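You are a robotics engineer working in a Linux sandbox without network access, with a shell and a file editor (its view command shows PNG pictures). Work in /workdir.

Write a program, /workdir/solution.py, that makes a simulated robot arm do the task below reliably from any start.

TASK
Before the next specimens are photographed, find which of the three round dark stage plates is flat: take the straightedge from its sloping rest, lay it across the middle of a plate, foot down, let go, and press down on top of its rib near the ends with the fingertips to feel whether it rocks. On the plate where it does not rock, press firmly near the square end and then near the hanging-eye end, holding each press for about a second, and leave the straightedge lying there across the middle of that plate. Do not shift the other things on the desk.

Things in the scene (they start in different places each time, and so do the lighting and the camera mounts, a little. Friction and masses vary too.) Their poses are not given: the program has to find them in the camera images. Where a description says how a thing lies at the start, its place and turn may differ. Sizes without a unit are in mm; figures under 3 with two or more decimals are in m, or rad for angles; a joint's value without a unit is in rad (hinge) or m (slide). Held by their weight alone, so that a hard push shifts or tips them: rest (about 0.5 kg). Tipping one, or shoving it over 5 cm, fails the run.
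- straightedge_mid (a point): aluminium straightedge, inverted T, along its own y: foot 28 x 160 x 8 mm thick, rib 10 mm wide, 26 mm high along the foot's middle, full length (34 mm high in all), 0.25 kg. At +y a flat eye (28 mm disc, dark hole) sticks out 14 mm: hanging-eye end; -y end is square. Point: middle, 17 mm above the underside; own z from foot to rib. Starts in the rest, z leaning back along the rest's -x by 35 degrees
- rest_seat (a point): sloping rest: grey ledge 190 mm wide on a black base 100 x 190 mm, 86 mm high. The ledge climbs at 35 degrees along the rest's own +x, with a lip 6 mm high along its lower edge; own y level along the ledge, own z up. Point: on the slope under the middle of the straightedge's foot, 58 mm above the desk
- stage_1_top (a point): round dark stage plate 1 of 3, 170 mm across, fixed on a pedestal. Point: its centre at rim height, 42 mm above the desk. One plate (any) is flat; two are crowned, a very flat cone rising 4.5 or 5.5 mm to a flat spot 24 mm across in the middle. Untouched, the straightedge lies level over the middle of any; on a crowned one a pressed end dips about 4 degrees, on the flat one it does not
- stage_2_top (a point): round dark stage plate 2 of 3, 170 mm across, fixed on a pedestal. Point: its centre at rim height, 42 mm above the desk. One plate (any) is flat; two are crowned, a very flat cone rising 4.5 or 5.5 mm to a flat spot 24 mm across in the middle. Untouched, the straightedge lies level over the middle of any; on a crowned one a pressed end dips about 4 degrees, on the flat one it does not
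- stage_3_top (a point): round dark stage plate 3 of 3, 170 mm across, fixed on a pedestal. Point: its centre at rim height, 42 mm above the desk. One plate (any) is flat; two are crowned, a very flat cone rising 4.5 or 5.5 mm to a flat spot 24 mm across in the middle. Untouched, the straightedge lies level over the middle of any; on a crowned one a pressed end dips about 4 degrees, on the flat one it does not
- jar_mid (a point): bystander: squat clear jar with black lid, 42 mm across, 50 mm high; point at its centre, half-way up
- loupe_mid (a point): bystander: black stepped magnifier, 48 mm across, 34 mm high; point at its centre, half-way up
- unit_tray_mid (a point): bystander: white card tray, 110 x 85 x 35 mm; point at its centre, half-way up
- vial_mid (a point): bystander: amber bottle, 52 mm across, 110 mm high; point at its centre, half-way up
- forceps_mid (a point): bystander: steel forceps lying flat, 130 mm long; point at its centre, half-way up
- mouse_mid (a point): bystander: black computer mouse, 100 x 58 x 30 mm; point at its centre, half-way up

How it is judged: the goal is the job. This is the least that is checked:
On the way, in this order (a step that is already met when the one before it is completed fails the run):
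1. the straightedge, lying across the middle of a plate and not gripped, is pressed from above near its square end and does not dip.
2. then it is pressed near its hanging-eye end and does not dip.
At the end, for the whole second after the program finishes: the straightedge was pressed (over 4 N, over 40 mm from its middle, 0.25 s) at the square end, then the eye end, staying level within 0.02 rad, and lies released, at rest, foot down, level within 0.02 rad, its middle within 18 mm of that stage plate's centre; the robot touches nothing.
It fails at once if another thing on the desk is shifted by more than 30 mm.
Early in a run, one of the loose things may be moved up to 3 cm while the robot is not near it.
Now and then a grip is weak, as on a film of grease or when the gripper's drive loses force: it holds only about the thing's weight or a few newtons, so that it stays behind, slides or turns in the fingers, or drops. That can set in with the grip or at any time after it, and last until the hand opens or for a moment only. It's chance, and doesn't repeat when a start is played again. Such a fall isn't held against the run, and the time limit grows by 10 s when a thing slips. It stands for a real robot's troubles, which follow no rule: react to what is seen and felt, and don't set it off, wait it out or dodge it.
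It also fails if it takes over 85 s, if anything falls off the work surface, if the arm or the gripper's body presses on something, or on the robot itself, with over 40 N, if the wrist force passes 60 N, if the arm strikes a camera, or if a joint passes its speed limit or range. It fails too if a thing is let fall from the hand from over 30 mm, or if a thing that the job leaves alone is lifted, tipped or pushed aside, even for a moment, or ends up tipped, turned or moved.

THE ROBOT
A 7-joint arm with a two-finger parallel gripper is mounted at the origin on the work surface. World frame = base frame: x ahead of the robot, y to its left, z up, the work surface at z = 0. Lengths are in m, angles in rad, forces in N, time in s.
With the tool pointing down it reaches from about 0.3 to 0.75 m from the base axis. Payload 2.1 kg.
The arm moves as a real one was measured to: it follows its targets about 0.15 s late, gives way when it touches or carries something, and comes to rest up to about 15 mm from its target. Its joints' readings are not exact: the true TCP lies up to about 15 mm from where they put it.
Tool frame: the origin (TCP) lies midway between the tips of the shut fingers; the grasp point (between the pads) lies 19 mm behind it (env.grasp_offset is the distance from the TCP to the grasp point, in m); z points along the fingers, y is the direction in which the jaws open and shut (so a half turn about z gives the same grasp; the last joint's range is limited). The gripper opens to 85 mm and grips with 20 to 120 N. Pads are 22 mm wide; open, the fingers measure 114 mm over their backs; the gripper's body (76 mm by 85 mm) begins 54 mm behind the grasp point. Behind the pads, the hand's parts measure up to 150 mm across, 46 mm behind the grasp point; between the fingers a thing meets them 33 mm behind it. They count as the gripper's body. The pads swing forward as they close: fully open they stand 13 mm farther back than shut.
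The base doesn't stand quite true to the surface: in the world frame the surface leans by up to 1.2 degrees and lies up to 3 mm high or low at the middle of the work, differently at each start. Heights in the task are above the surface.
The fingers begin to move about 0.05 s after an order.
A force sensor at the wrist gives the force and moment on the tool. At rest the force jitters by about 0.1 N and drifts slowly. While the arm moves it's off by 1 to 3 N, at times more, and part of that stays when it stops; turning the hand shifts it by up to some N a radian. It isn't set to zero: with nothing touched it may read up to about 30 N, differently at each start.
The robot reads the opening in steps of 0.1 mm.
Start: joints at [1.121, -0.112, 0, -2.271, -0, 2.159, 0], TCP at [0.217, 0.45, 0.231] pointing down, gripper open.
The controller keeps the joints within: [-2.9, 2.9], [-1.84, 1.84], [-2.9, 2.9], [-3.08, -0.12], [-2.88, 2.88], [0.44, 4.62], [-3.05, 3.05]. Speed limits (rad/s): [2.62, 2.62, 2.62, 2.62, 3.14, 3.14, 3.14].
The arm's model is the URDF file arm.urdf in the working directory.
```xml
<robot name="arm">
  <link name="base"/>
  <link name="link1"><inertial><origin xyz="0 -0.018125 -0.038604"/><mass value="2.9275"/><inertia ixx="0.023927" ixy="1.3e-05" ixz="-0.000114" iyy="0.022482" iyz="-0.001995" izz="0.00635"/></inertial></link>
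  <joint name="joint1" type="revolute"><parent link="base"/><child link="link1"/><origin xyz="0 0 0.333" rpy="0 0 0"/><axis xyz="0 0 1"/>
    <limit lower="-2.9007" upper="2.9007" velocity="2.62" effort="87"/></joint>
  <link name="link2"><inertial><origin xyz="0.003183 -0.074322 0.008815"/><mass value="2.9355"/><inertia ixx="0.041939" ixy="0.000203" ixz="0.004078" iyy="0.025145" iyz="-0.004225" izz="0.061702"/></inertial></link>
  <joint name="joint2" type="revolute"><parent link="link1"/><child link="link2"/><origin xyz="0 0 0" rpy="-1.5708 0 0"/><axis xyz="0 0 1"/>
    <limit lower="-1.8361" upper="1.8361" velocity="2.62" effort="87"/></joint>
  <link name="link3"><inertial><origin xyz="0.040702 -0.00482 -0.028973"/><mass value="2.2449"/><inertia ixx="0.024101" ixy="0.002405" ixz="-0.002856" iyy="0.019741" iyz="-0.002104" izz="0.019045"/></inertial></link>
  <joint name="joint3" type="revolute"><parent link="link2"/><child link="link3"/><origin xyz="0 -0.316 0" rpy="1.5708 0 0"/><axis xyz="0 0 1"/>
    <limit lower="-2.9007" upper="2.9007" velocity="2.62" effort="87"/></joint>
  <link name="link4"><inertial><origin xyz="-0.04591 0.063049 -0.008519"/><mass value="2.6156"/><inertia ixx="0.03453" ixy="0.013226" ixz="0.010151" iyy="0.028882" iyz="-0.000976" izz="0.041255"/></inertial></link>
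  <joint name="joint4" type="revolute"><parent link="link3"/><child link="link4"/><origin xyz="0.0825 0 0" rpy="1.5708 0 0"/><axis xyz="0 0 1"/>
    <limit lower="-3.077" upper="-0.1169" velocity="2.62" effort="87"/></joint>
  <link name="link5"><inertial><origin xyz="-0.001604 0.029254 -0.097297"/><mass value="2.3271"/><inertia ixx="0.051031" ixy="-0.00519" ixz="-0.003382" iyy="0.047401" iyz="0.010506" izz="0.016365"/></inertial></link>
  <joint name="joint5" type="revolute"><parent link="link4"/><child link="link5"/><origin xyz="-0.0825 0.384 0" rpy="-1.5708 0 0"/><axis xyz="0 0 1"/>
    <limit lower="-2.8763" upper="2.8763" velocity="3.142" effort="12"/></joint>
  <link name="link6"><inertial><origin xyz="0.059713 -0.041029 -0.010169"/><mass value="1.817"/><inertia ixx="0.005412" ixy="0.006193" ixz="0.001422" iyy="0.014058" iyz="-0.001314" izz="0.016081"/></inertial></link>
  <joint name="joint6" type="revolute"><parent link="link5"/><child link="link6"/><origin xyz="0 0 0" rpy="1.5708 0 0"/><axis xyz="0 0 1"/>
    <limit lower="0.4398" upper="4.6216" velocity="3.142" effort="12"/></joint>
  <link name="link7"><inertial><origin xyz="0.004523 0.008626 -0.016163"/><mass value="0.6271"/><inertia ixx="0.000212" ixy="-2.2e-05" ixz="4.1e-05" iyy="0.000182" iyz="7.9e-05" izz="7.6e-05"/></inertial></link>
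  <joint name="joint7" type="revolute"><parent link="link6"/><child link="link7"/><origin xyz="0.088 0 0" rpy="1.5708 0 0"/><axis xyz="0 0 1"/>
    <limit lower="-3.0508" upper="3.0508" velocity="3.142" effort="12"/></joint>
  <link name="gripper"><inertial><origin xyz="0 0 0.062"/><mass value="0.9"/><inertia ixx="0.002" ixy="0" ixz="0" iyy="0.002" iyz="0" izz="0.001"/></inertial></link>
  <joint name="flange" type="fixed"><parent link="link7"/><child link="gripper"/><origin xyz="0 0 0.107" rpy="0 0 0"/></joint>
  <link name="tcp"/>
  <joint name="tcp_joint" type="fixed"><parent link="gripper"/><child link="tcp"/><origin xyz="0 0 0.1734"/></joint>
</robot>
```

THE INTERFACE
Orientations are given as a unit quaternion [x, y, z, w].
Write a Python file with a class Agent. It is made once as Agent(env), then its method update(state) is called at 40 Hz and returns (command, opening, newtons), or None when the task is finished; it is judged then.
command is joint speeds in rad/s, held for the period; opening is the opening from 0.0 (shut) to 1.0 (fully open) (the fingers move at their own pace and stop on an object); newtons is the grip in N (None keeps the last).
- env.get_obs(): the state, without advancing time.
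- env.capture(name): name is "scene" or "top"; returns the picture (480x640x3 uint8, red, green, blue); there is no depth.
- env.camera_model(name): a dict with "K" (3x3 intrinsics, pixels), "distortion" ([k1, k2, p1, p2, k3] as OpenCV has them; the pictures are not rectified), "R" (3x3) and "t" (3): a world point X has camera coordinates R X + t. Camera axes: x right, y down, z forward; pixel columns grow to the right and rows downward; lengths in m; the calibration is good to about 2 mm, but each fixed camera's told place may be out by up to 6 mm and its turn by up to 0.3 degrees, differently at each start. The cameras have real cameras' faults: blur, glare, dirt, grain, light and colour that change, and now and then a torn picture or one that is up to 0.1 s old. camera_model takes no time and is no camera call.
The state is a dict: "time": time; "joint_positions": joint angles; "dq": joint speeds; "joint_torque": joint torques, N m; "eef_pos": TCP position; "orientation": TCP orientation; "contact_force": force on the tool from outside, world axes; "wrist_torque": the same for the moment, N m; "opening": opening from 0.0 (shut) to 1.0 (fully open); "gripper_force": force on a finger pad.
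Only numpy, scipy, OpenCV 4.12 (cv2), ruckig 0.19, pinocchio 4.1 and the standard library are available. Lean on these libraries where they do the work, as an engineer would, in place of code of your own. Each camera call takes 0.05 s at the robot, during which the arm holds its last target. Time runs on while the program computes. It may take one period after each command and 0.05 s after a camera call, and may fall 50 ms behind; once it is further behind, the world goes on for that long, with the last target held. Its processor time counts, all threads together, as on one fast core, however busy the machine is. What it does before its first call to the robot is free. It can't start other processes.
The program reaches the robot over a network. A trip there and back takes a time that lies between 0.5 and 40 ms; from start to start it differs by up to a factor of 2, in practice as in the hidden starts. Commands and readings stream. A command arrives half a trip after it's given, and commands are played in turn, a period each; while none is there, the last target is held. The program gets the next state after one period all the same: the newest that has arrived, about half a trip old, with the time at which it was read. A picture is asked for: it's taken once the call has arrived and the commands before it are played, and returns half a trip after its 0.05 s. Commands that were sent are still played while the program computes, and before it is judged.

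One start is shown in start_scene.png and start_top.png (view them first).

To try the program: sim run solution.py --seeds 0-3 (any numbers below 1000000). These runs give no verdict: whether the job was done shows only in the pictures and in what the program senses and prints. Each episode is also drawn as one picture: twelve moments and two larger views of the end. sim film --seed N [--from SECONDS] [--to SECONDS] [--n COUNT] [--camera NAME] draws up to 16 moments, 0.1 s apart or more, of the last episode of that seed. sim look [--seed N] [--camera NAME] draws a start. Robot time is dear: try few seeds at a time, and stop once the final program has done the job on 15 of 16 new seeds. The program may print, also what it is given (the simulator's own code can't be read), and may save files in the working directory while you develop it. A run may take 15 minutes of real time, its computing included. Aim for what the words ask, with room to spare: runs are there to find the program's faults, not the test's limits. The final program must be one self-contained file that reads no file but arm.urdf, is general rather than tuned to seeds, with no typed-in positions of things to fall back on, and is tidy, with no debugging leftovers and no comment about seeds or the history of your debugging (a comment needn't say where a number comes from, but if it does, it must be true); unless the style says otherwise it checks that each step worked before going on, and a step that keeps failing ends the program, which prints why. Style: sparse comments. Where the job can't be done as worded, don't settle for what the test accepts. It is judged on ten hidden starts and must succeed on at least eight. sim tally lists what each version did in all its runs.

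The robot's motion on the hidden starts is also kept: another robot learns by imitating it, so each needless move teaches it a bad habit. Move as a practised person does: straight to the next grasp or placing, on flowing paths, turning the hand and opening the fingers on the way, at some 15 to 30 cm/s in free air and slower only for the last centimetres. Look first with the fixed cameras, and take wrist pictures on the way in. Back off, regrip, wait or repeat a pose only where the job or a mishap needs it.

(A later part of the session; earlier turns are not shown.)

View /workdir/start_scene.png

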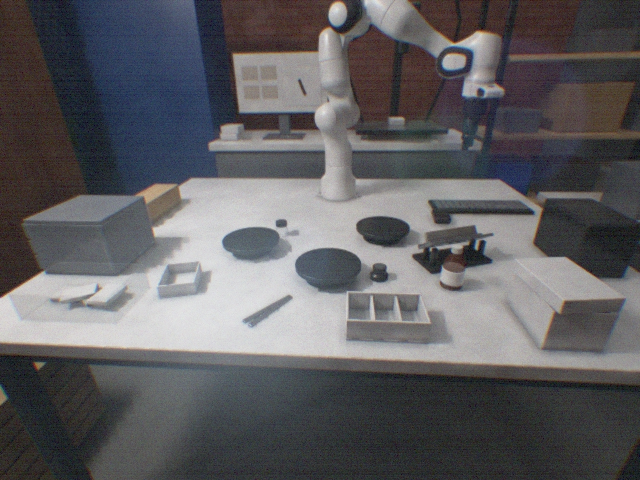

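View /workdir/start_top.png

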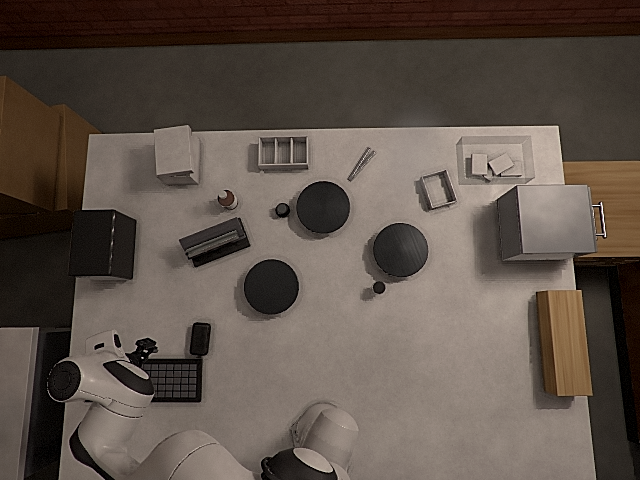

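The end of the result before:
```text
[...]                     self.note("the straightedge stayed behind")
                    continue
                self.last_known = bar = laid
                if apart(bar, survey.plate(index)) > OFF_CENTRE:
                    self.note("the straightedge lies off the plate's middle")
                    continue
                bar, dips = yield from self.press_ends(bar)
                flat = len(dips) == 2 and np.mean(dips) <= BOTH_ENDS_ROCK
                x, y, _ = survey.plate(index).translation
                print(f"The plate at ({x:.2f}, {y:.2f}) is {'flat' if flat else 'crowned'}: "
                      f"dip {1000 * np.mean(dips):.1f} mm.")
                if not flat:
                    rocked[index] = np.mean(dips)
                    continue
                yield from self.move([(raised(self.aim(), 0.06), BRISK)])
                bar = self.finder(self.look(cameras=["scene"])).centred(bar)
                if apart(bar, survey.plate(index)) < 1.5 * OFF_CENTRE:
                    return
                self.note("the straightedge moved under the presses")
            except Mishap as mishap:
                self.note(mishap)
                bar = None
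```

```bash
cd /workdir && wc -l solution.py && sed -n 1,345p solution.py
```

```bash
cd /workdir && sed -n 346,600p solution.py
```

```bash
cd /workdir && sed -n 601,900p solution.py
```

```text
980 solution.py
"""Find the flat stage plate by trying a straightedge on each plate and feeling whether it rocks.

Lengths are in m and poses are in the desk's frame, unless a name or comment says otherwise.
"""
from collections import deque

import cv2
import numpy as np
import pinocchio as pin
from scipy.spatial.transform import Rotation

cv2.setNumThreads(1)

DT = 0.025
UP = np.array([0.0, 0.0, 1.0])
CAMERAS = ("top", "scene")

PLATE_TOP, PLATE_RADIUS, CROWN = 0.042, 0.085, 0.005
SEAT_HEIGHT, LEAN = 0.058, np.radians(35)
RIB_TOP, RIB_WIDTH, BAR_WEIGHT = 0.034, 0.010, 2.45
BAR_MIDDLE = 0.017 * UP
ON_SIDE, TIP_BACK = np.radians([109, 37])  # its roll when fallen over, and one from which it drops upright
STROKE = 0.085

GRIP_HEIGHT = 0.014     # fingertips above the straightedge's underside
GRIP_FORCE = 50.0
CLEAR_OPENING = 0.045
CARRY_HEIGHT = 0.128    # underside, above the tallest thing on the desk
PRESS_AT = 0.070
TOUCH_FORCE, PRESS_FORCE = 5.0, 9.0
ONE_END_ROCKS, BOTH_ENDS_ROCK = 0.0018, 0.0014  # one end alone may also lie lower by the desk's lean
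OFF_CENTRE = 0.009
MOST_MISHAPS = 6
FAST, BRISK, NEAR, CREEP = 0.28, 0.17, 0.09, 0.022


class Failure(Exception):
    """The job cannot go on."""


class Mishap(Exception):
    """The straightedge is not where it was thought to be."""


# ---------------------------------------------------------------- geometry

def turn(x=0.0, y=0.0, z=0.0):
    return pin.exp3(np.array([x, y, z], float))


def frame(position, rotation=np.eye(3)):
    return pin.SE3(rotation, np.array(position, float))


def raised(where, height, up=UP):
    return frame(where.translation + height * up, where.rotation)


def at_height(where, height):
    return raised(where, height - where.translation[2])


def bearing(vector):
    return np.arctan2(vector[1], vector[0])


def apart(a, b):
    """Horizontal distance between two frames."""
    return np.linalg.norm((a.translation - b.translation)[:2])


def neutral_hand(position):
    """The hand pointing down with the last joint at mid-range."""
    return frame(position, turn(z=bearing(position)) @ turn(x=np.pi))


def twist(hand):
    """The last joint's angle for a hand that points roughly down."""
    return -bearing(turn(z=-bearing(hand.translation)) @ hand.rotation[:, 0])


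def standing(place):
    """The frame on the desk at (x, y, yaw)."""
    return frame((place[0], place[1], 0), turn(z=place[2]))


def level(position, y_axis):
    return frame(position, turn(z=np.arctan2(-y_axis[0], y_axis[1])))


# ---------------------------------------------------------------- shapes: lists of convex parts, given in mm

def box(xs, ys, zs):
    return np.array([[x, y, z] for x in xs for y in ys for z in zs]) / 1000


def drum(radius, zs, y=0.0, sides=24):
    angles = np.arange(sides) * 2 * np.pi / sides
    return np.array([[radius * np.cos(a), y + radius * np.sin(a), z] for a in angles for z in zs]) / 1000


def placed(parts, where):
    return [part @ where.rotation.T + where.translation for part in parts]


def gripper_shape(width):
    def link(a, b, half_width, half_thickness):
        reach = np.array([-half_thickness, half_thickness])
        return np.vstack([box((-half_width, half_width), y + reach, z + reach) for y, z in (a, b)])

    gap = 500 * width
    swing = np.arcsin((gap - 5) / 57)
    inner_root, outer_root = np.array([12.7, -103.0]), np.array([28.6, -105.5])
    joint = inner_root + 57 * np.array([np.sin(swing), np.cos(swing)])
    knuckle = outer_root + 32 * np.array([np.cos(0.59 - swing), np.sin(0.59 - swing)])
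    heel, tip = joint + (17, -4.5), joint[1] + 43
    pad = np.vstack([box((-9, 9), (gap, gap + 7), (tip,)), box((-9, 9), (gap, gap + 10), (tip - 14, tip - 40))])
    finger = [pad, link(inner_root, joint - (0, 6), 14, 6), link(outer_root, knuckle, 5, 5),
              link(knuckle, heel, 12, 4), link(joint, heel, 10, 4)]
    palm = np.vstack([box((-11, 11), (-36, 36), (-132, -102)), box((-11, 11), (-18, 18), (-75,))])
    body = np.vstack([drum(35.5, (-173, -129)), drum(25, (-122,))])
    return finger + [part * (1, -1, 1) for part in finger] + [palm, body]


def bar_edges():
    """Short pieces of the straightedge's edges, as (middle, end) pairs."""
    arc = [(14 * np.cos(a), 80 + 14 * np.sin(a)) for a in np.linspace(0, np.pi, 7)]
    foot, rib = [(14, -80), *arc, (-14, -80), (14, -80)], [(5, -80), (5, 80), (-5, 80), (-5, -80), (5, -80)]
    lines = [[(x, y, z) for x, y in loop] for loop, z in ((foot, 0), (foot, 8), (rib, 34))]
    lines += [[(x, y, 8), (x, y, 34)] for x, y in rib[:4]] + [[(x, -80, 0), (x, -80, 8)] for x in (-14, 14)]
    pieces = []
    for line in lines:
        for a, b in zip(np.array(line), np.array(line[1:])):
            points = np.linspace(a, b, 2 * int(np.linalg.norm(b - a) / 7 + 1) + 1)
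            pieces += zip(points[1::2], points[2::2])
    return np.array(pieces) / 1000


BAR_EDGES = bar_edges()
SEAT = frame((0, 0, SEAT_HEIGHT), turn(y=-LEAN))
BAR = [box((-14, 14), (-80, 80), (0, 8)), box((-5, 5), (-80, 80), (8, 34)), drum(14, (0, 8), 80, 12)]
REST = ([box((-42, 58), (-95, 95), (0, 10))]
        + [box((x - 7, x + 7), (y - 7, y + 7), (10, 50 + 0.7 * x)) for x in (-3, 24) for y in (-75, 75)]
        + placed([box((-22, 47), (-95, 95), (-7, 0)), box((-22, -14), (-95, 95), (0, 6))] + BAR, SEAT))
PLATE = [drum(84, (30, 41), sides=40), drum(60, (-1, 9)), drum(50, (0, 31))]
WRIST = [drum(46, (-365, -174))] + placed([box((0, 90), (-32, 32), (-215, -174))], frame((0, 0, 0), turn(z=np.pi / 4)))
WRIST_CAP = placed([drum(33.2, (0,))], frame((0.001, 0, -0.352), turn(y=-0.21)))  # in the hand's frame at joint 7 = 0


# ---------------------------------------------------------------- seeing

def sample(image, pixels):
    return cv2.remap(image, pixels.astype(np.float32), None, cv2.INTER_LINEAR)


def square_grid(reach, step):
    line = np.arange(-reach, reach + step / 2, step)
    return np.stack(np.meshgrid(line, line), -1).reshape(-1, 2)


class Picture:
    """The median of a few frames, and its contrast gradient."""

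    def __init__(self, frames):
        greys = [cv2.cvtColor(image, cv2.COLOR_RGB2GRAY) for image in frames]
        if len(greys) == 3:
            a, b, c = greys
            greys = [np.maximum(np.minimum(a, b), np.minimum(np.maximum(a, b), c))]
        self.grey = cv2.GaussianBlur(greys[0].astype(np.float32), (0, 0), 0.7)
        level = 8 * (cv2.blur(self.grey, (7, 7)) + 10)
        self.gradient = cv2.merge([cv2.Sobel(self.grey, -1, 1, 0) / level, cv2.Sobel(self.grey, -1, 0, 1) / level])

    def edges(self, points, normals, shifts):
        """For each shift and outline point, 0 to 1: how clearly it is darker inside than outside."""
        g = sample(self.gradient, points + shifts[:, None])
        across = g[..., 0] * normals[:, 0] + g[..., 1] * normals[:, 1]
        along = g[..., 0] * normals[:, 1] - g[..., 1] * normals[:, 0]
        return np.tanh(np.maximum(across - 0.5 * np.abs(along), 0) / 0.2)

    def match(self, points, normals, reach):
        """Best shift of an outline in pixels, its score, and the shift's covariance."""
        shift = np.zeros(2)
        for grid in square_grid(reach, 1.0), square_grid(0.8, 0.2):
            edges = self.edges(points, normals, shift + grid)
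            best = edges.sum(1).argmax()
            shift = shift + grid[best]
        support = (normals.T * edges[best]) @ normals + 0.01 * np.eye(2)
        return shift, edges[best].mean(), 0.3 ** 2 * np.eye(2) + np.linalg.inv(support)


def outline(project, parts, hiding=(), spacing=1.5):
    """Points and outward normals on the silhouette of `parts`, less what `hiding` covers."""
    points, normals, walls = [], [], []
    for index, part in enumerate([*parts, *hiding]):
        hull = cv2.convexHull(project(part).astype(np.float32))[:, 0]
        side = np.concatenate([hull[1:], hull[:1]]) - hull
        length = np.hypot(*side.T)
        side /= length[:, None]
        normal = side[:, ::-1] * np.float32([1, -1])
        walls.append((normal, (hull * normal).sum(1)))
        if index < len(parts):
            ends = np.cumsum(length)
            run = np.arange(spacing / 2, ends[-1], spacing, dtype=np.float32)
            i = np.searchsorted(ends[:-1], run)
            points.append(hull[i] + side[i] * (run - ends[i] + length[i])[:, None])
            normals.append(normal[i])
    points, normals = np.vstack(points), np.vstack(normals)
    for normal, offset in walls:
        free = [(normal @ (points + d * normals).T - offset[:, None]).max(0) > 0 for d in (0.1, 1.5)]
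        points, normals = points[free[0] & free[1]], normals[free[0] & free[1]]
    return points, normals


class Survey:
    """Kalman filter over the cameras' and joints' errors, the desk's lean, and the things' places."""

    CAMERA = {"top": slice(0, 6), "scene": slice(6, 12)}
    DESK, JOINTS, PLATES, REST = slice(12, 15), slice(15, 22), slice(22, 28), slice(28, 31)
    SPREAD = np.r_[([0.003] * 3 + [0.002] * 3) * 2, 0.002, 0.009, 0.009, 0.004, [0.005] * 3, 0.008, 0.005, 0.005, [0.03] * 8, 0.2]
    USUAL_JOINT_ERROR = (0, 0.003, 0.003, -0.009, 0.029, -0.009, 0)

    def __init__(self, model, cameras):
        self.model, self.data, self.tcp = model, model.createData(), model.getFrameId("tcp")
        self.cameras = cameras
        self.x = np.zeros(len(self.SPREAD))
        self.x[self.JOINTS] = self.USUAL_JOINT_ERROR
        self.cov = np.diag(self.SPREAD ** 2)

    def desk(self):
        rise, *lean = self.x[self.DESK]
        pivot = np.array([0.5, 0.0, 0.0])
        rotation = turn(*lean)
        return frame(pivot - rotation @ pivot + rise * UP, rotation)

    def hand(self, q):
        pin.framesForwardKinematics(self.model, self.data, q + self.x[self.JOINTS])
        return self.desk().actInv(self.data.oMf[self.tcp])

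    def plate(self, index):
        return frame([*self.x[self.PLATES].reshape(3, 2)[index], 0])

    def rest(self):
        return standing(self.x[self.REST])

    def camera(self, name):
        """The transform from the desk to a camera."""
        told, error = self.cameras[name], self.x[self.CAMERA[name]]
        return frame(error[:3], turn(*error[3:])) * frame(told["t"], np.array(told["R"])) * self.desk()

    def projector(self, name):
        view = self.camera(name)
        rotation, translation = view.rotation.T, view.translation
        K, (k1, k2, p1, p2, k3) = self.cameras[name]["K"], self.cameras[name]["distortion"]

        def project(points):
            c = points @ rotation + translation
            x, y = c[..., 0] / c[..., 2], c[..., 1] / c[..., 2]
            r = x * x + y * y
            gain = 1 + r * (k1 + r * (k2 + r * k3)) + 2 * (p1 * y + p2 * x)
            return np.stack([K[0][0] * (x * gain + p2 * r) + K[0][2], K[1][1] * (y * gain + p1 * r) + K[1][2]], -1)
        return project

    def correct(self, predict, residual, noise, involved):
        """Fold in a measurement that differs by `residual` from predict(), unless it is an outlier."""
        before, x = predict(), self.x.copy()
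        H = np.zeros((len(before), len(x)))
        for i in np.r_[involved]:
            self.x[i] += 1e-5
            H[:, i] = (predict() - before) / 1e-5
            self.x[i] = x[i]
        weight = np.linalg.inv(H @ self.cov @ H.T + noise)
        if residual @ weight @ residual > 20:
            return False
        gain = self.cov @ H.T @ weight
        self.x += gain @ residual
        self.cov -= gain @ H @ self.cov
        return True

    def sight(self, name, picture, shape, where, involved, least, reach=7, hiding=()):
        """Match `shape` at the frame where() in a picture, and correct the estimate by it."""
        points, normals = outline(self.projector(name), placed(shape, where()), hiding)
        if len(points) < 30:
            return False
        shift, score, noise = picture.match(points, normals, reach)
        centre = np.mean([part.mean(0) for part in shape], 0)
        return score > least and self.correct(lambda: self.projector(name)(where().act(centre)), shift, noise,
                                              (self.CAMERA[name], self.DESK, involved))

    def sight_cap(self, pictures, q):
        return self.sight("top", pictures["top"], WRIST_CAP, lambda: self.hand(np.r_[q[:6], 0]), self.JOINTS, 0.5, 10)

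    def sight_hand(self, pictures, q, gap):
        """True if both cameras saw the hand."""
        def gripper(name, least, reach):
            return self.sight(name, pictures[name], gripper_shape(gap), lambda: self.hand(q), self.JOINTS,
                              least, reach, placed(WRIST, self.hand(q)))

        self.cov[self.JOINTS, self.JOINTS] += 0.002 ** 2 * np.eye(7)
        above = self.sight_cap(pictures, q)
        ahead = gripper("scene", 0.35, 7)
        if self.hand(q).rotation[2, 2] > -0.95:
            above = gripper("top", 0.5, 3 if above else 7) or above
        return above and ahead

    def fit(self, picture, shape, guess, turns, reach, hiding=()):
        """Score and (x, y, yaw) of a shape's best match near a guess in the top picture."""
        project = self.projector("top")
        points, normals = outline(project, placed(shape, standing(guess)), hiding, 2.0)
        if len(points) < 30:
            return 0.0, guess
        centre, *axes = project(np.r_[guess[:2], 0.04] + 0.01 * np.vstack([np.zeros(3), np.eye(3)[:2]]))
        scale = (axes - centre) / 0.01
        fits = []
        for angle in turns:
            spin = (np.linalg.inv(scale) @ turn(z=-angle)[:2, :2] @ scale).astype(np.float32)
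            shift, score, _ = picture.match((points - centre) @ spin + centre, normals @ spin, reach)
            fits.append((score, tuple(guess + np.r_[shift @ np.linalg.inv(scale), angle])))
        score, fit = max(fits)
        return score, np.array(fit)

    def sight_rest(self, pictures, hiding=()):
        """Find the rest afresh, within some 4 cm of where it was; True if both cameras agree on it."""
        _, guess = self.fit(pictures["top"], REST, self.x[self.REST], (-0.16, -0.08, 0, 0.08, 0.16), 13, hiding)
        _, guess = self.fit(pictures["top"], REST, guess, (-0.04, -0.02, 0, 0.02, 0.04), 1, hiding)
        score, guess = self.fit(pictures["top"], REST, guess, (-0.008, 0, 0.008), 1, hiding)
        if score < 0.4:
            return False
        self.x[self.REST] = guess
        self.cov[self.REST, :] = self.cov[:, self.REST] = 0
        self.cov[self.REST, self.REST] = np.diag([0.03, 0.03, 0.01]) ** 2
        self.sight("top", pictures["top"], REST, self.rest, self.REST, 0.3, 2, hiding)
        return self.sight("scene", pictures["scene"], REST, self.rest, self.REST, 0.25, 7, hiding)

    def find_things(self, pictures):
        """Search the reachable desk for the plates and the rest."""
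        cell = 0.004
        plan = np.stack(np.meshgrid(np.arange(0.05, 0.92, cell), np.arange(-0.75, 0.75, cell), PLATE_TOP), -1)[:, :, 0]
        light = np.log(sample(pictures["top"].grey, self.projector("top")(plan)) + 10)
        slopes = np.array(np.gradient(cv2.GaussianBlur(light, (0, 0), 0.8)))
        slopes /= np.hypot(*slopes) + 0.05
        radius = np.hypot(plan[..., 0], plan[..., 1])
        free = (radius > 0.3) & (radius < 0.78)
        u, v = np.meshgrid(*[np.arange(-30, 31) * cell] * 2)

        def likeness(distance, width):
```

```text
            """How well a dark patch with this signed distance to its edge fits at each cell."""
            band = np.exp(-(distance / width) ** 2)
            return sum(cv2.filter2D(slope, -1, band * normal) for slope, normal in zip(slopes, np.gradient(distance)))

        def peaks(field, count):
            field = field * free
            for _ in range(count):
                at = np.unravel_index(field.argmax(), field.shape)
                yield at
                field[np.hypot(plan[..., 0] - plan[at][0], plan[..., 1] - plan[at][1]) < 0.1] = 0

        def judged(shape, score, fit):
            side = outline(self.projector("scene"), placed(shape, standing(fit)), spacing=2.0)
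            return score + pictures["scene"].match(*side, 6)[1], tuple(fit)

        plates = sorted(judged(PLATE, *self.fit(pictures["top"], PLATE, np.r_[plan[at][:2], 0], (0,), 3))
                        for at in peaks(likeness(np.hypot(u, v) - PLATE_RADIUS, 0.004), 5))[-3:]
        if plates[0][0] < 0.7:
            return False
        centres = [fit[:2] for _, fit in plates]
        for x, y in centres:
            free &= np.hypot(plan[..., 0] - x, plan[..., 1] - y) > 0.13

        yaws = np.radians(np.arange(-90, 90, 10))
        fields = np.array([likeness(np.maximum(abs(u * np.cos(a) + v * np.sin(a)) - 0.05,
                                               abs(v * np.cos(a) - u * np.sin(a)) - 0.098), 0.01) for a in yaws])
        fits = []
        for at in peaks(fields.max(0), 3):
            yaw = yaws[fields[:, at[0], at[1]].argmax()]
            for way in yaw, yaw + np.pi:
                _, fit = self.fit(pictures["top"], REST, np.r_[plan[at][:2], way], (-0.1, 0, 0.1), 8)
                fits.append(judged(REST, *self.fit(pictures["top"], REST, fit, (-0.035, 0, 0.035), 1)))
        score, fit = max(fits)
        if score < 0.8:
            return False
        self.x[self.REST] = fit
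        self.sight_rest(pictures)
        self.x[self.PLATES] = np.ravel(centres)
        for name in CAMERAS:
            for index in range(3):
                self.sight(name, pictures[name], PLATE, lambda: self.plate(index), self.PLATES, 0.35)
        return True


class BarFinder:
    """Finds the straightedge by the edges that are in the pictures now and were not at the start."""

    def __init__(self, survey, before, now, hand):
        self.survey, self.now = survey, now
        self.gradients = {}
        for name in now:
            present = now[name].gradient.copy()
            for part in placed(REST[:-len(BAR)], survey.rest()) + hand:
                hull = cv2.convexHull(np.round(survey.projector(name)(part)).astype(np.int32))
                cv2.fillConvexPoly(present, hull, (0, 0))
                cv2.polylines(present, [hull], True, (0, 0), 3)
            self.gradients[name] = np.dstack([present, present - before[name].gradient])

    def scores(self, typical, rotations, positions):
        """How well each of a batch of poses, all near the frame `typical`, fits the new edges."""
        total = 0
        for name, gradients in self.gradients.items():
            project = self.survey.projector(name)
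            eye = typical.actInv(self.survey.camera(name).inverse().translation)
            rays = BAR_EDGES[:, None, 0] + np.arange(0.002, 0.04, 0.002)[:, None] * eye / np.linalg.norm(eye)
            hidden = np.any([((rays > part.min(0)) & (rays < part.max(0))).all(2).any(1) for part in BAR[:2]], 0)
            edges = BAR_EDGES[~hidden]
            along = np.diff(project(placed([edges], typical)[0]), axis=1)[:, 0]
            length = np.linalg.norm(along, axis=1)
            tx, ty = along.T / length
            g = sample(gradients, project(edges[:, 0] @ rotations.transpose(0, 2, 1) + positions[:, None]))
            across = np.minimum(abs(g[..., 0] * ty - g[..., 1] * tx), abs(g[..., 2] * ty - g[..., 3] * tx))
            clarity = np.tanh(np.maximum(across - 0.5 * abs(g[..., 2] * tx + g[..., 3] * ty), 0) / 0.08)
            total = total + clarity @ length / length.sum()
        return total / len(self.gradients)

    def hole(self, rotations, positions):
        """0 to 1 for each pose: how clearly the top camera sees a dark spot where the eye's hole would be."""
        centres = self.survey.projector("top")(rotations @ np.array([0, 0.086, 0.008]) + positions)
        light = np.log(sample(self.now["top"].grey, centres[:, None] + square_grid(2, 2)) + 10)
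        return np.clip(np.sort(np.delete(light, 4, 1))[:, 1:4].mean(1) - light[:, 4], 0, 1)

    def centred(self, bar):
        """A straightedge's frame on a plate, moved along its length to where it is seen, if it is seen."""
        alongs, heights = np.arange(-36, 37, 2) / 1000, np.arange(-6, 9, 2) / 1000
        positions = np.array([bar.act(np.array([0, y, z])) for y in alongs for z in heights])
        scores = self.scores(bar, bar.rotation[None], positions).reshape(len(alongs), -1).max(1)
        seen = scores.max() > np.median(scores) + 0.04
        return bar * frame((0, alongs[scores.argmax()], 0)) if seen else bar

    def ground(self, xy):
        """Height of the desk, the plates and the rest."""
        heights = np.zeros(xy.shape[:-1])
        for index in range(3):
            radius = np.linalg.norm(xy - self.survey.plate(index).translation[:2], axis=-1)
            heights[radius < PLATE_RADIUS + 0.005] = PLATE_TOP + CROWN / 3
        rest = self.survey.rest()
        x, y = np.moveaxis((xy - rest.translation[:2]) @ rest.rotation[:2, :2], -1, 0)
        heights[(abs(x - 0.008) < 0.055) & (abs(y) < 0.1)] = 0.01
        return np.where((abs(x - 0.008) < 0.03) & (abs(y) < 0.095), SEAT_HEIGHT + x * np.tan(LEAN), heights)

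    def lying(self, guesses, roll):
        """Poses for rows of (x, y, yaw, lift, extra pitch) of a straightedge resting on what is below it."""
        centre, yaw = guesses[:, :2], guesses[:, 2]
        heading = np.column_stack([-np.sin(yaw), np.cos(yaw)])
        reach = np.linspace(0.005, 0.08, 6)
        ahead, behind = (self.ground(centre[:, None] + side * reach[:, None] * heading[:, None]) for side in (1, -1))
        slope = ((ahead[:, :, None] - behind[:, None]) / (reach[:, None] + reach)).reshape(len(guesses), -1)
        height = np.repeat(ahead, len(reach), 1) - slope * np.repeat(reach, len(reach))
        pitch = np.arctan(slope[np.arange(len(guesses)), height.argmax(1)]) + guesses[:, 4]
        rotations = Rotation.from_euler("ZXY", np.column_stack([yaw, pitch, np.full(len(yaw), roll)])).as_matrix()
        corners = np.vstack(placed(BAR[:2], frame((0, 0, 0), turn(y=roll))))
        middle = np.column_stack([centre, height.max(1) + guesses[:, 3] + (turn(y=roll) @ BAR_MIDDLE)[2] - corners[:, 2].min()])
        return rotations, middle - rotations @ BAR_MIDDLE

    def refine(self, guess, roll, rounds, random):
        mean, spread = np.r_[guess, 0, 0], np.array([0.008, 0.008, 0.05, 0.005, 0.06])
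        cov = np.diag(spread ** 2)
        for _ in range(rounds):
            guesses = np.vstack([mean, random.multivariate_normal(mean, cov, 200)])
            guesses[:, 3] = np.maximum(guesses[:, 3], -0.002)
            rotations, positions = self.lying(guesses, roll)
            scores = self.scores(frame(positions[0], rotations[0]), rotations, positions)
            scores += 0.12 * self.hole(rotations, positions) - 3 * abs(guesses[:, 3]) - 0.2 * abs(guesses[:, 4])
            best = np.argsort(scores)[-20:]
            mean, cov = guesses[best].mean(0), np.cov(guesses[best].T) + np.diag((0.08 * spread) ** 2)
        return scores[best[-1]], frame(positions[best[-1]], rotations[best[-1]])

    def find(self, last):
        """Score and frame of the best fit within about 20 cm of where it was last."""
        cell = 0.003
        plan = np.stack(np.meshgrid(*[c + np.arange(-100, 101) * cell for c in last.translation[:2]], 0.035), -1)[:, :, 0]
        project = self.survey.projector("top")
        g = sample(self.gradients["top"], project(plan))
        centre, *axes = project(plan[100, 100] + cell * np.vstack([np.zeros(3), np.eye(3)[:2]]))
        u, v = np.meshgrid(*[np.arange(-32, 33) * cell] * 2)
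        yaws, fields = np.radians(np.arange(0, 180, 6)), []
        for yaw in yaws:
            tx, ty = np.array([-np.sin(yaw), np.cos(yaw)]) @ (axes - centre)
            across = np.minimum(abs(g[..., 0] * ty - g[..., 1] * tx), abs(g[..., 2] * ty - g[..., 3] * tx))
            clarity = np.tanh(np.maximum(across - abs(g[..., 2] * tx + g[..., 3] * ty), 0) / 0.08)
            strip = (abs(u * np.cos(yaw) + v * np.sin(yaw)) < 0.017) & (abs(v * np.cos(yaw) - u * np.sin(yaw)) < 0.085)
            fields.append(cv2.filter2D(clarity, -1, strip / strip.sum()))
        near = np.linalg.norm(plan - plan[100, 100], axis=2) < 0.2
        fields = np.array(fields) * (near & (np.hypot(plan[..., 0], plan[..., 1]) > 0.33))
        k, row, column = np.unravel_index(fields.argmax(), fields.shape)
        random = np.random.default_rng(0)
        fits = [self.refine(np.r_[plan[row, column, :2], yaws[k] + flip], roll, 8, random)
                for roll in (0, ON_SIDE, -ON_SIDE) for flip in (0, np.pi)]
        return max(fits, key=lambda fit: fit[0] + 0.05 * fit[1].rotation[:, 1] @ last.rotation[:, 1])


# ---------------------------------------------------------------- moving

class Arm:
    """Turns poses and pushes into joint speeds, allowing for the arm's springiness, lag and friction."""

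    JOINT_STIFFNESS = np.diag([40.0, 30, 50, 25, 35, 25, 10])
    JOINT_DAMPING = np.diag([4.0, 6, 5, 5, 3, 2, 1])
    FLANGE_STIFFNESS, FLANGE_DAMPING = np.repeat([750.0, 15], 3), np.repeat([37.0, 2], 3)
    ROTOR_INERTIA = np.diag([0.15, 0.25, 0.1, 0.12, 0.02, 0.05, 0.03])
    FRICTION = np.array([0.8, 1.15, 0.82, 0.85, 0.78, 0.86, 0.47])
    LOW = np.array([-2.9, -1.84, -2.9, -3.08, -2.88, 0.44, -3.05]) + 0.01
    HIGH = np.array([2.9, 1.84, 2.9, -0.12, 2.88, 4.62, 3.05]) - 0.01
    TOP_SPEED, CRUISE_SPEED, DELAY = 2.0, 1.2, 4

    def __init__(self, model, survey, q):
        self.model, self.data, self.survey = model, model.createData(), survey
        self.q, self.target = q.copy(), q.copy()
        self.past = deque([q.copy()] * (self.DELAY + 1), self.DELAY + 1)
        self.path = deque()
        self.sliding, self.trim = np.zeros(7), np.zeros(7)
        self.push, self.load = np.zeros(3), 0.0
        self.touching = False

    def jacobian(self, q, name="tcp"):
        return pin.computeFrameJacobian(self.model, self.data, q, self.model.getFrameId(name), pin.LOCAL_WORLD_ALIGNED)

    def offset(self, q, goal):
        hand = self.survey.hand(q)
        return np.r_[goal.translation - hand.translation, pin.log3(goal.rotation @ hand.rotation.T)]

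    def posture(self, goal):
        """Cost and joints of the most upright way to hold the hand at `goal`."""
        upright = np.array([bearing(goal.translation), 0.2, 0, -2.2, 0, 2.4, twist(goal)])
        ease = np.array([1, 1, 0.1, 1, 1, 1, 1])
        found = []
        for roll in (-1.3, 0.0, 1.3) if goal.rotation[2, 2] > -0.98 else (0.0,):
            q = upright + roll * np.array([0, 0, 0, 0, 1, 0, -1])
            for _ in range(12):
                J, error = self.jacobian(q), self.offset(q, goal)
                step = ease * (J.T @ np.linalg.solve((J * ease) @ J.T + 3e-4 * np.eye(6), error))
                q = np.clip(q + step / max(1, 2 * np.abs(step).max()), self.LOW + 0.15, self.HIGH - 0.15)
            found.append((np.abs(q - upright).sum() + abs(q[6]) + 300 * np.linalg.norm(error), q))
        return min(found, key=lambda item: item[0])

    def route(self, waypoints):
        """The smoothest chain of joint positions through (frame, speed) waypoints, and its speeds.

        On long legs only the hand's height and lean are held to the line, so the arm swings round its base.
        """
        goals, speeds, lengths, transit = [], [], [], []
        start = self.survey.hand(self.q)
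        for end, speed in waypoints:
            distance = np.linalg.norm(end.translation - start.translation)
            length = max(distance + 0.2 * np.linalg.norm(pin.log3(start.rotation.T @ end.rotation)), 0.002)
            count = int(length / (0.06 if distance > 0.15 else 0.03)) + 1
            for u in np.arange(1, count + 1) / count:
                transit.append(distance > 0.15 and u < 1)
                back = (1 - u) * start.rotation[:, 2] + u * end.rotation[:, 2]
                goals.append((frame((1 - u) * start.translation + u * end.translation,
                                    pin.SE3.Interpolate(start, end, u).rotation), back / np.linalg.norm(back)))
            speeds += [speed] * count
            lengths += [length / count] * count
            start = end
        n = len(goals)
        last = self.posture(start)[1] if any(transit) else self.q
        chain = self.q + np.outer(np.cumsum(lengths) / sum(lengths), last - self.q)
        differences = np.eye(n) - np.eye(n, k=-1)
        tension = (differences.T / lengths) @ differences
        elbow = np.diag([0, 0, 0.5 * any(transit), 0, 0, 0, 0])
        for damping in 0.3 * np.arange(20):
            hessian, pull = np.kron(tension + damping * np.eye(n), np.eye(7)), -tension @ (chain - self.q)
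            for k, (q, (goal, axis)) in enumerate(zip(chain, goals)):
                J, error = self.jacobian(q), self.offset(q, goal)
                weight = np.repeat([1e6, 1e4], 3)
                if transit[k]:
                    weight = np.array([0, 0, 1e4, 100, 100, 100])
                if transit[k] and not self.load:
                    weight[3:] = 10, 10, 0
                    error[3:] = pin.skew(self.survey.hand(q).rotation[:, 2]) @ axis
                excess = np.clip(q, self.LOW + 0.1, self.HIGH - 0.1) - q
                block = slice(7 * k, 7 * k + 7)
                hessian[block, block] += (J.T * weight) @ J + elbow + np.diag(1e3 * (excess != 0))
                pull[k] += J.T @ (weight * error) - elbow @ q + 1e3 * excess
            step = np.linalg.solve(hessian, pull.ravel()).reshape(n, 7)
            chain += step / max(1, 3 * np.abs(step).max())
            if np.abs(step).max() < 0.01:
                break
        if np.linalg.norm(self.offset(chain[-1], start)[:3]) > 0.005:
            raise Failure("the place is out of the arm's reach")
        return np.vstack([self.q, chain]), speeds

    def plan(self, waypoints, blend):
        """One joint position per period along the route, its corners rounded over `blend` s."""
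        chain, speeds = self.route(waypoints)
        distances = np.linalg.norm(np.diff([self.survey.hand(q).translation for q in chain], axis=0), axis=1)
        spans = np.maximum(distances / speeds, np.abs(np.diff(chain, axis=0)).max(1) / self.CRUISE_SPEED)
        knots = np.r_[0, np.cumsum(spans + 1e-6)]
        window = np.hanning(round(blend / DT) + 2)[1:-1]
        times = np.arange(2 - len(window), knots[-1] / DT + len(window)) * DT
        return np.column_stack([np.convolve(np.interp(times, knots, joint), window / window.sum(), "valid")
                                for joint in chain.T])

    def brake(self):
```

```text
        """Come to a smooth stop a little farther along the path."""
        path = np.array([self.q, *self.path])
        ticks = np.cumsum(np.linspace(1, 0, 10)[1:])
        self.path = deque(np.column_stack([np.interp(ticks, np.arange(len(path)), joint) for joint in path.T]))

    def halt(self, q):
        self.q = q.copy()
        self.path.clear()
        self.past.extend([self.q] * len(self.past))

    def command(self, q):
        if self.path:
            self.q = self.path.popleft()
        coming = [self.path[min(i, len(self.path) - 1)] if self.path else self.q for i in range(3)]
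        speeds = np.diff([self.past[-2], self.past[-1], self.q, *coming], axis=0) / DT
        J = self.jacobian(self.q, "gripper")
        stiffness = self.JOINT_STIFFNESS + (J.T * self.FLANGE_STIFFNESS) @ J
        damping = self.JOINT_DAMPING + (J.T * self.FLANGE_DAMPING) @ J
        inertia = self.ROTOR_INERTIA + pin.crba(self.model, self.data, self.q)
        self.sliding = np.clip(self.sliding + np.clip(speeds[-1] / 0.01, -0.35, 0.35), -1, 1)
        if not self.touching:
            calm = 1 / (1 + (np.linalg.norm(J[:3] @ speeds[1]) / 0.08) ** 2)
            self.trim = np.clip(self.trim + 1.8 * calm * DT * stiffness @ (self.past[1] - q), -3, 3)
            self.push *= 0.6
        self.past.append(self.q)
        torque = (inertia @ (speeds[2] - speeds[0]) / (2 * DT) + damping @ speeds[1] + self.FRICTION * self.sliding
                  + self.trim + self.jacobian(self.q)[:3].T @ (self.push + self.load * UP))
        target = np.clip(self.q + np.linalg.solve(stiffness, torque), self.LOW, self.HIGH)
        command = (target - self.target) / DT
        command /= max(1.0, np.abs(command).max() / self.TOP_SPEED)
        self.target += command * DT
        return command


# ---------------------------------------------------------------- the job

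class Agent:
    def __init__(self, env):
        self.env = env
        self.model = pin.buildModelFromUrdf("arm.urdf")
        self.survey = Survey(self.model, {name: env.camera_model(name) for name in CAMERAS})
        self.arm = None
        self.forces = deque(maxlen=16)
        self.opening = STROKE
        self.mishaps = 0
        self.steps = self.job()

    def update(self, state):
        self.q = np.array(state["joint_positions"])
        self.gap = state["opening"] * STROKE
        self.forces.append(np.array(state["contact_force"]))
        self.arm = self.arm or Arm(self.model, self.survey, self.q)
        try:
            next(self.steps)
        except StopIteration:
            return None
        except Failure as failure:
            print(f"Stopped: {failure}")
            return None
        return self.arm.command(self.q), self.opening / STROKE, GRIP_FORCE

    def note(self, mishap):
        self.mishaps += 1
        if self.mishaps > MOST_MISHAPS:
            raise Failure(f"too many mishaps; the last: {mishap}")
        print(f"Mishap: {mishap}")

    # ---- sensing

    def look(self, frames=1, cameras=CAMERAS):
        return {name: Picture([self.env.capture(name) for _ in range(frames)]) for name in cameras}

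    def hand(self):
        return self.survey.hand(self.q)

    def aim(self):
        return self.survey.hand(self.arm.q)

    def hand_parts(self):
        return placed(gripper_shape(self.gap) + WRIST, self.hand())

    def finder(self, pictures):
        return BarFinder(self.survey, self.before, pictures, self.hand_parts())

    def holding(self):
        return 0.4 * RIB_WIDTH < self.gap < 1.3 * RIB_WIDTH

    def bumped(self, up, limit):
        """Whether the force along `up` has just risen; keeps the reading from before as the zero."""
        forces = np.array(self.forces)
        self.unloaded = np.median(forces[:-4], 0)
        return ((forces[-2:] - self.unloaded) @ up).min() > limit

    # ---- motions

    def wait(self, seconds):
        for _ in range(round(seconds / DT)):
            yield

    def move(self, waypoints, blend=0.4, until=lambda: False, touching=False):
        """Run through the waypoints; True if until() cut in, with the arm still under way."""
        self.arm.touching = touching
        self.arm.path = deque(self.arm.plan(waypoints, blend))
        while self.arm.path:
            if until():
                return True
            yield
        return False

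    def land(self, waypoints, goal, margin, force, blend=0.3, up=UP, abort=lambda: False):
        """Follow the waypoints, creep down through `goal` and bear on what is met; False if nothing is."""
        def met():
            away = self.hand().translation - goal.translation
            in_line = np.linalg.norm(away - (away @ up) * up) < 0.01
            return abort() or (in_line and self.bumped(up, 2.5 if away @ up < margin else 7.0))

        waypoints = waypoints + [(raised(goal, margin, up), NEAR), (raised(goal, -0.02, up), CREEP)]
        if not (yield from self.move(waypoints, blend, met)) or abort():
            return False
        self.arm.halt(self.q)
        self.arm.touching = True
        self.arm.push = -0.6 * force * up
        return (yield from self.settle(force, up))

    def bear(self, force, seconds, up=UP):
        """Hold a force on what the hand has landed on, with none sideways."""
        for _ in range(round(seconds / DT)):
            error = np.clip(self.forces[-1] - self.unloaded - force * up, -4, 4)
            self.arm.push = np.clip(self.arm.push + 3 * DT * error, -20, 20)
            yield

    def settle(self, force, up=UP):
        """Bear down until the force is there and the hand sinks no further."""
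        heights = deque(maxlen=6)
        for _ in range(round(2.5 / DT)):
            yield from self.bear(force, DT, up)
            heights.append(self.hand().translation @ up)
            firm = ((np.array(self.forces)[-4:] - self.unloaded) @ up).min() > 0.6 * force
            if firm and len(heights) == heights.maxlen and np.ptp(heights) < 0.0003:
                return True
        return False

    def close(self):
        """Shut the fingers, letting the hand be drawn to what they meet."""
        self.opening, self.arm.touching = 0.0, True
        first, gaps = self.gap, deque(maxlen=3)
        for _ in range(round(1.2 / DT)):
            yield
            gaps.append(self.gap)
            if len(gaps) == gaps.maxlen and self.gap < first - 0.002 and np.ptp(gaps) < 0.0004:
                break
        self.arm.halt(self.q)

    def release(self, opening):
        self.arm.halt(self.q)
        self.arm.push = np.zeros(3)
        self.opening = opening
        yield from self.wait(0.1)

    # ---- steps; `bar` is the straightedge's own frame, with its origin under the middle of the foot

    def over(self, bar, height, along=0.0):
        """The hand's frame with its fingertips at `height` above the straightedge's underside."""
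        return bar * frame((0, along, height), self.grip)

    def approach(self, bar):
        """Bring the open hand to a halt short of the rib, where the cameras can compare the two."""
        grips = [turn(z=side * np.pi / 2) @ turn(x=np.pi) for side in (1, -1)]
        self.grip = min(grips, key=lambda grip: self.arm.posture(bar * frame(GRIP_HEIGHT * UP, grip))[0])
        self.opening = CLEAR_OPENING
        hover = self.over(bar, 0.075)
        yield from self.move([(at_height(hover, max(hover.translation[2] + 0.04, 0.15)), FAST), (hover, BRISK)], 0.5)
        yield from self.wait(0.2)

    def approach_rest(self):
        """The straightedge's frame in the rest, seen again from close by in case the rest has moved."""
        survey = self.survey
        yield from self.approach(survey.rest() * SEAT)
        for _ in range(2):
            pictures = self.look()
            rest_seen = survey.sight_rest(pictures, self.hand_parts())
            if survey.sight_hand(pictures, self.q, self.gap) and rest_seen:
                break
            yield
        # Aim a little up the slope, so that the fingers draw the foot away from the lip.
        return survey.rest() * SEAT * frame((0.0015, 0, 0))

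    def grasp(self, bar):
        """From nearby, hop over the rib, go down on either side of it and close."""
        def height():
            return bar.actInv(self.hand().translation)[2]

        def blocked():
            if height() > RIB_TOP + 0.004:
                self.opening = CLEAR_OPENING
            return self.gap > 0.8 * CLEAR_OPENING and self.bumped(bar.rotation[:, 2], 7.0)

        clear = RIB_TOP + 0.018
        path = [(self.over(bar, clear), NEAR), (self.over(bar, GRIP_HEIGHT), NEAR)]
        if height() < clear - 0.005:
            path[:1] = [(raised(self.aim(), clear - height()), NEAR), (self.over(bar, clear), BRISK)]
        if (yield from self.move(path, 0.3, blocked)):
            self.arm.halt(self.q)
            if height() > RIB_TOP - 0.008:
                raise Mishap("the fingers came down on something")
        yield from self.close()
        if self.gap > 2 * RIB_WIDTH:
            self.note("the fingers caught the foot")
            self.opening = CLEAR_OPENING
            yield from self.wait(0.15)
            yield from self.move([(raised(self.aim(), 0.009, bar.rotation[:, 2]), NEAR)], 0.3)
            yield from self.close()
        if not self.holding() or self.gap < 0.75 * RIB_WIDTH:
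            raise Mishap(f"the fingers closed to {1000 * self.gap:.0f} mm, not on the rib")

    def carry(self, goal, by=()):
        """Lift the straightedge, take the hand to `goal` and set it down; False if it stays behind."""
        start, height = self.aim(), CARRY_HEIGHT + GRIP_HEIGHT
        if apart(start, goal) < PLATE_RADIUS and not by:
            height = max(start.translation[2], goal.translation[2]) + 0.03
        path = [(at_height(start, height), BRISK), *[(at_height(where, height), FAST) for where in (*by, goal)],
                (raised(goal, 0.025), BRISK)]
        self.arm.load = BAR_WEIGHT
        landed = yield from self.land(path, goal, 0.008, 4.0, 0.45, abort=lambda: not self.holding())
        if landed and not by and self.hand().translation[2] > goal.translation[2] + 0.006:
            # Down early: it may have turned in the fingers, so bed it level.
            yield from self.move([(raised(goal, -0.03), 2 * CREEP)], 0.2,
                                 lambda: (self.forces[-1] - self.unloaded)[2] > 20, touching=True)
            self.arm.halt(self.q)
            yield from self.bear(4.0, 0.3)
        self.arm.load = 0.0
        if landed and self.holding():
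            return True
        hand = self.hand()
        self.last_known = hand * frame((0, 0, 0), self.grip.T)
        self.arm.brake()
        yield from self.wait(len(self.arm.path) * DT)
        if self.holding():
            raise Failure("could not feel the plate under the straightedge")
        if np.linalg.norm(hand.translation - start.translation) < 0.045:
            return False
        raise Mishap("the straightedge slipped out of the fingers")

    def lay_on(self, plate):
        """Lay the gripped straightedge across a plate and let go; its frame, or None if it stayed behind."""
        start = self.aim()
        goal = self.over(level(plate.translation + (PLATE_TOP + CROWN) * UP, start.rotation @ self.grip[1]), GRIP_HEIGHT)
        needed = twist(start) + bearing(goal.translation) - bearing(start.translation)
        if not (yield from self.carry(goal * frame((0, 0, 0), turn(z=np.clip(needed, -2.5, 2.5) - needed)))):
            return None
        laid = self.q
        yield from self.release(0.03)
        height = max(self.hand().translation[2] + 0.028, PLATE_TOP + RIB_TOP + 0.01)
        yield from self.move([(at_height(self.aim(), height), NEAR)], 0.25)
        yield from self.wait(0.1)
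        pictures = self.look()
        self.survey.sight_hand(pictures, self.q, self.gap)
        hand = self.survey.hand(laid)
        bar = at_height(level(hand.translation, hand.rotation @ self.grip[1]), PLATE_TOP)
        return self.finder({"scene": pictures["scene"]}).centred(bar)

    def press_ends(self, bar):
        """The straightedge's frame as felt, and how far below its middle each pressed end sank."""
        self.opening = 0.0
        yield from self.wait(0.15)
        goal = self.over(bar, RIB_TOP)
        if not (yield from self.land([], goal, self.aim().translation[2] - goal.translation[2], TOUCH_FORCE, 0.2)):
            raise Mishap("the fingertips did not find the rib")
        top = self.hand().translation[2]
        bar = at_height(bar, top - RIB_TOP)
        dips = []
        for along, limit in (-PRESS_AT, ONE_END_ROCKS), (PRESS_AT, BOTH_ENDS_ROCK):
            goal = self.over(bar, RIB_TOP, along)
            hop = [(at_height(self.aim(), top + 0.014), NEAR), (raised(goal, 0.012), BRISK)]
            if not (yield from self.land(hop, goal, 0.006, PRESS_FORCE)):
                raise Mishap("the fingertips missed the end of the rib")
            dips.append(top - self.hand().translation[2])
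            if np.mean(dips) <= limit:
                yield from self.bear(PRESS_FORCE, 1.0)
                dips[-1] = top - self.hand().translation[2]
            if not -ONE_END_ROCKS < dips[-1] < 2 * CROWN:
                raise Mishap("the rib's end is not at the height it should be")
            if np.mean(dips) > limit:
                break
        return bar, dips

    def search(self):
        """Draw the hand out of the cameras' way, find the straightedge, and come back over its rib."""
        self.opening = CLEAR_OPENING
        here = self.aim()
        back = neutral_hand(turn(z=bearing(here.translation)) @ (0.32, 0, 0.22))
        yield from self.move([(at_height(here, max(here.translation[2], 0.14)), BRISK), (back, FAST)])
        yield from self.wait(0.2)
        score, bar = self.finder(self.look(3)).find(self.last_known)
        if score < 0.3:
            # The finder is blind over the rest.
            if apart(self.last_known, self.survey.rest()) < 0.15:
                return (yield from self.approach_rest())
            raise Mishap("the straightedge is not to be seen")
        self.last_known = bar
```

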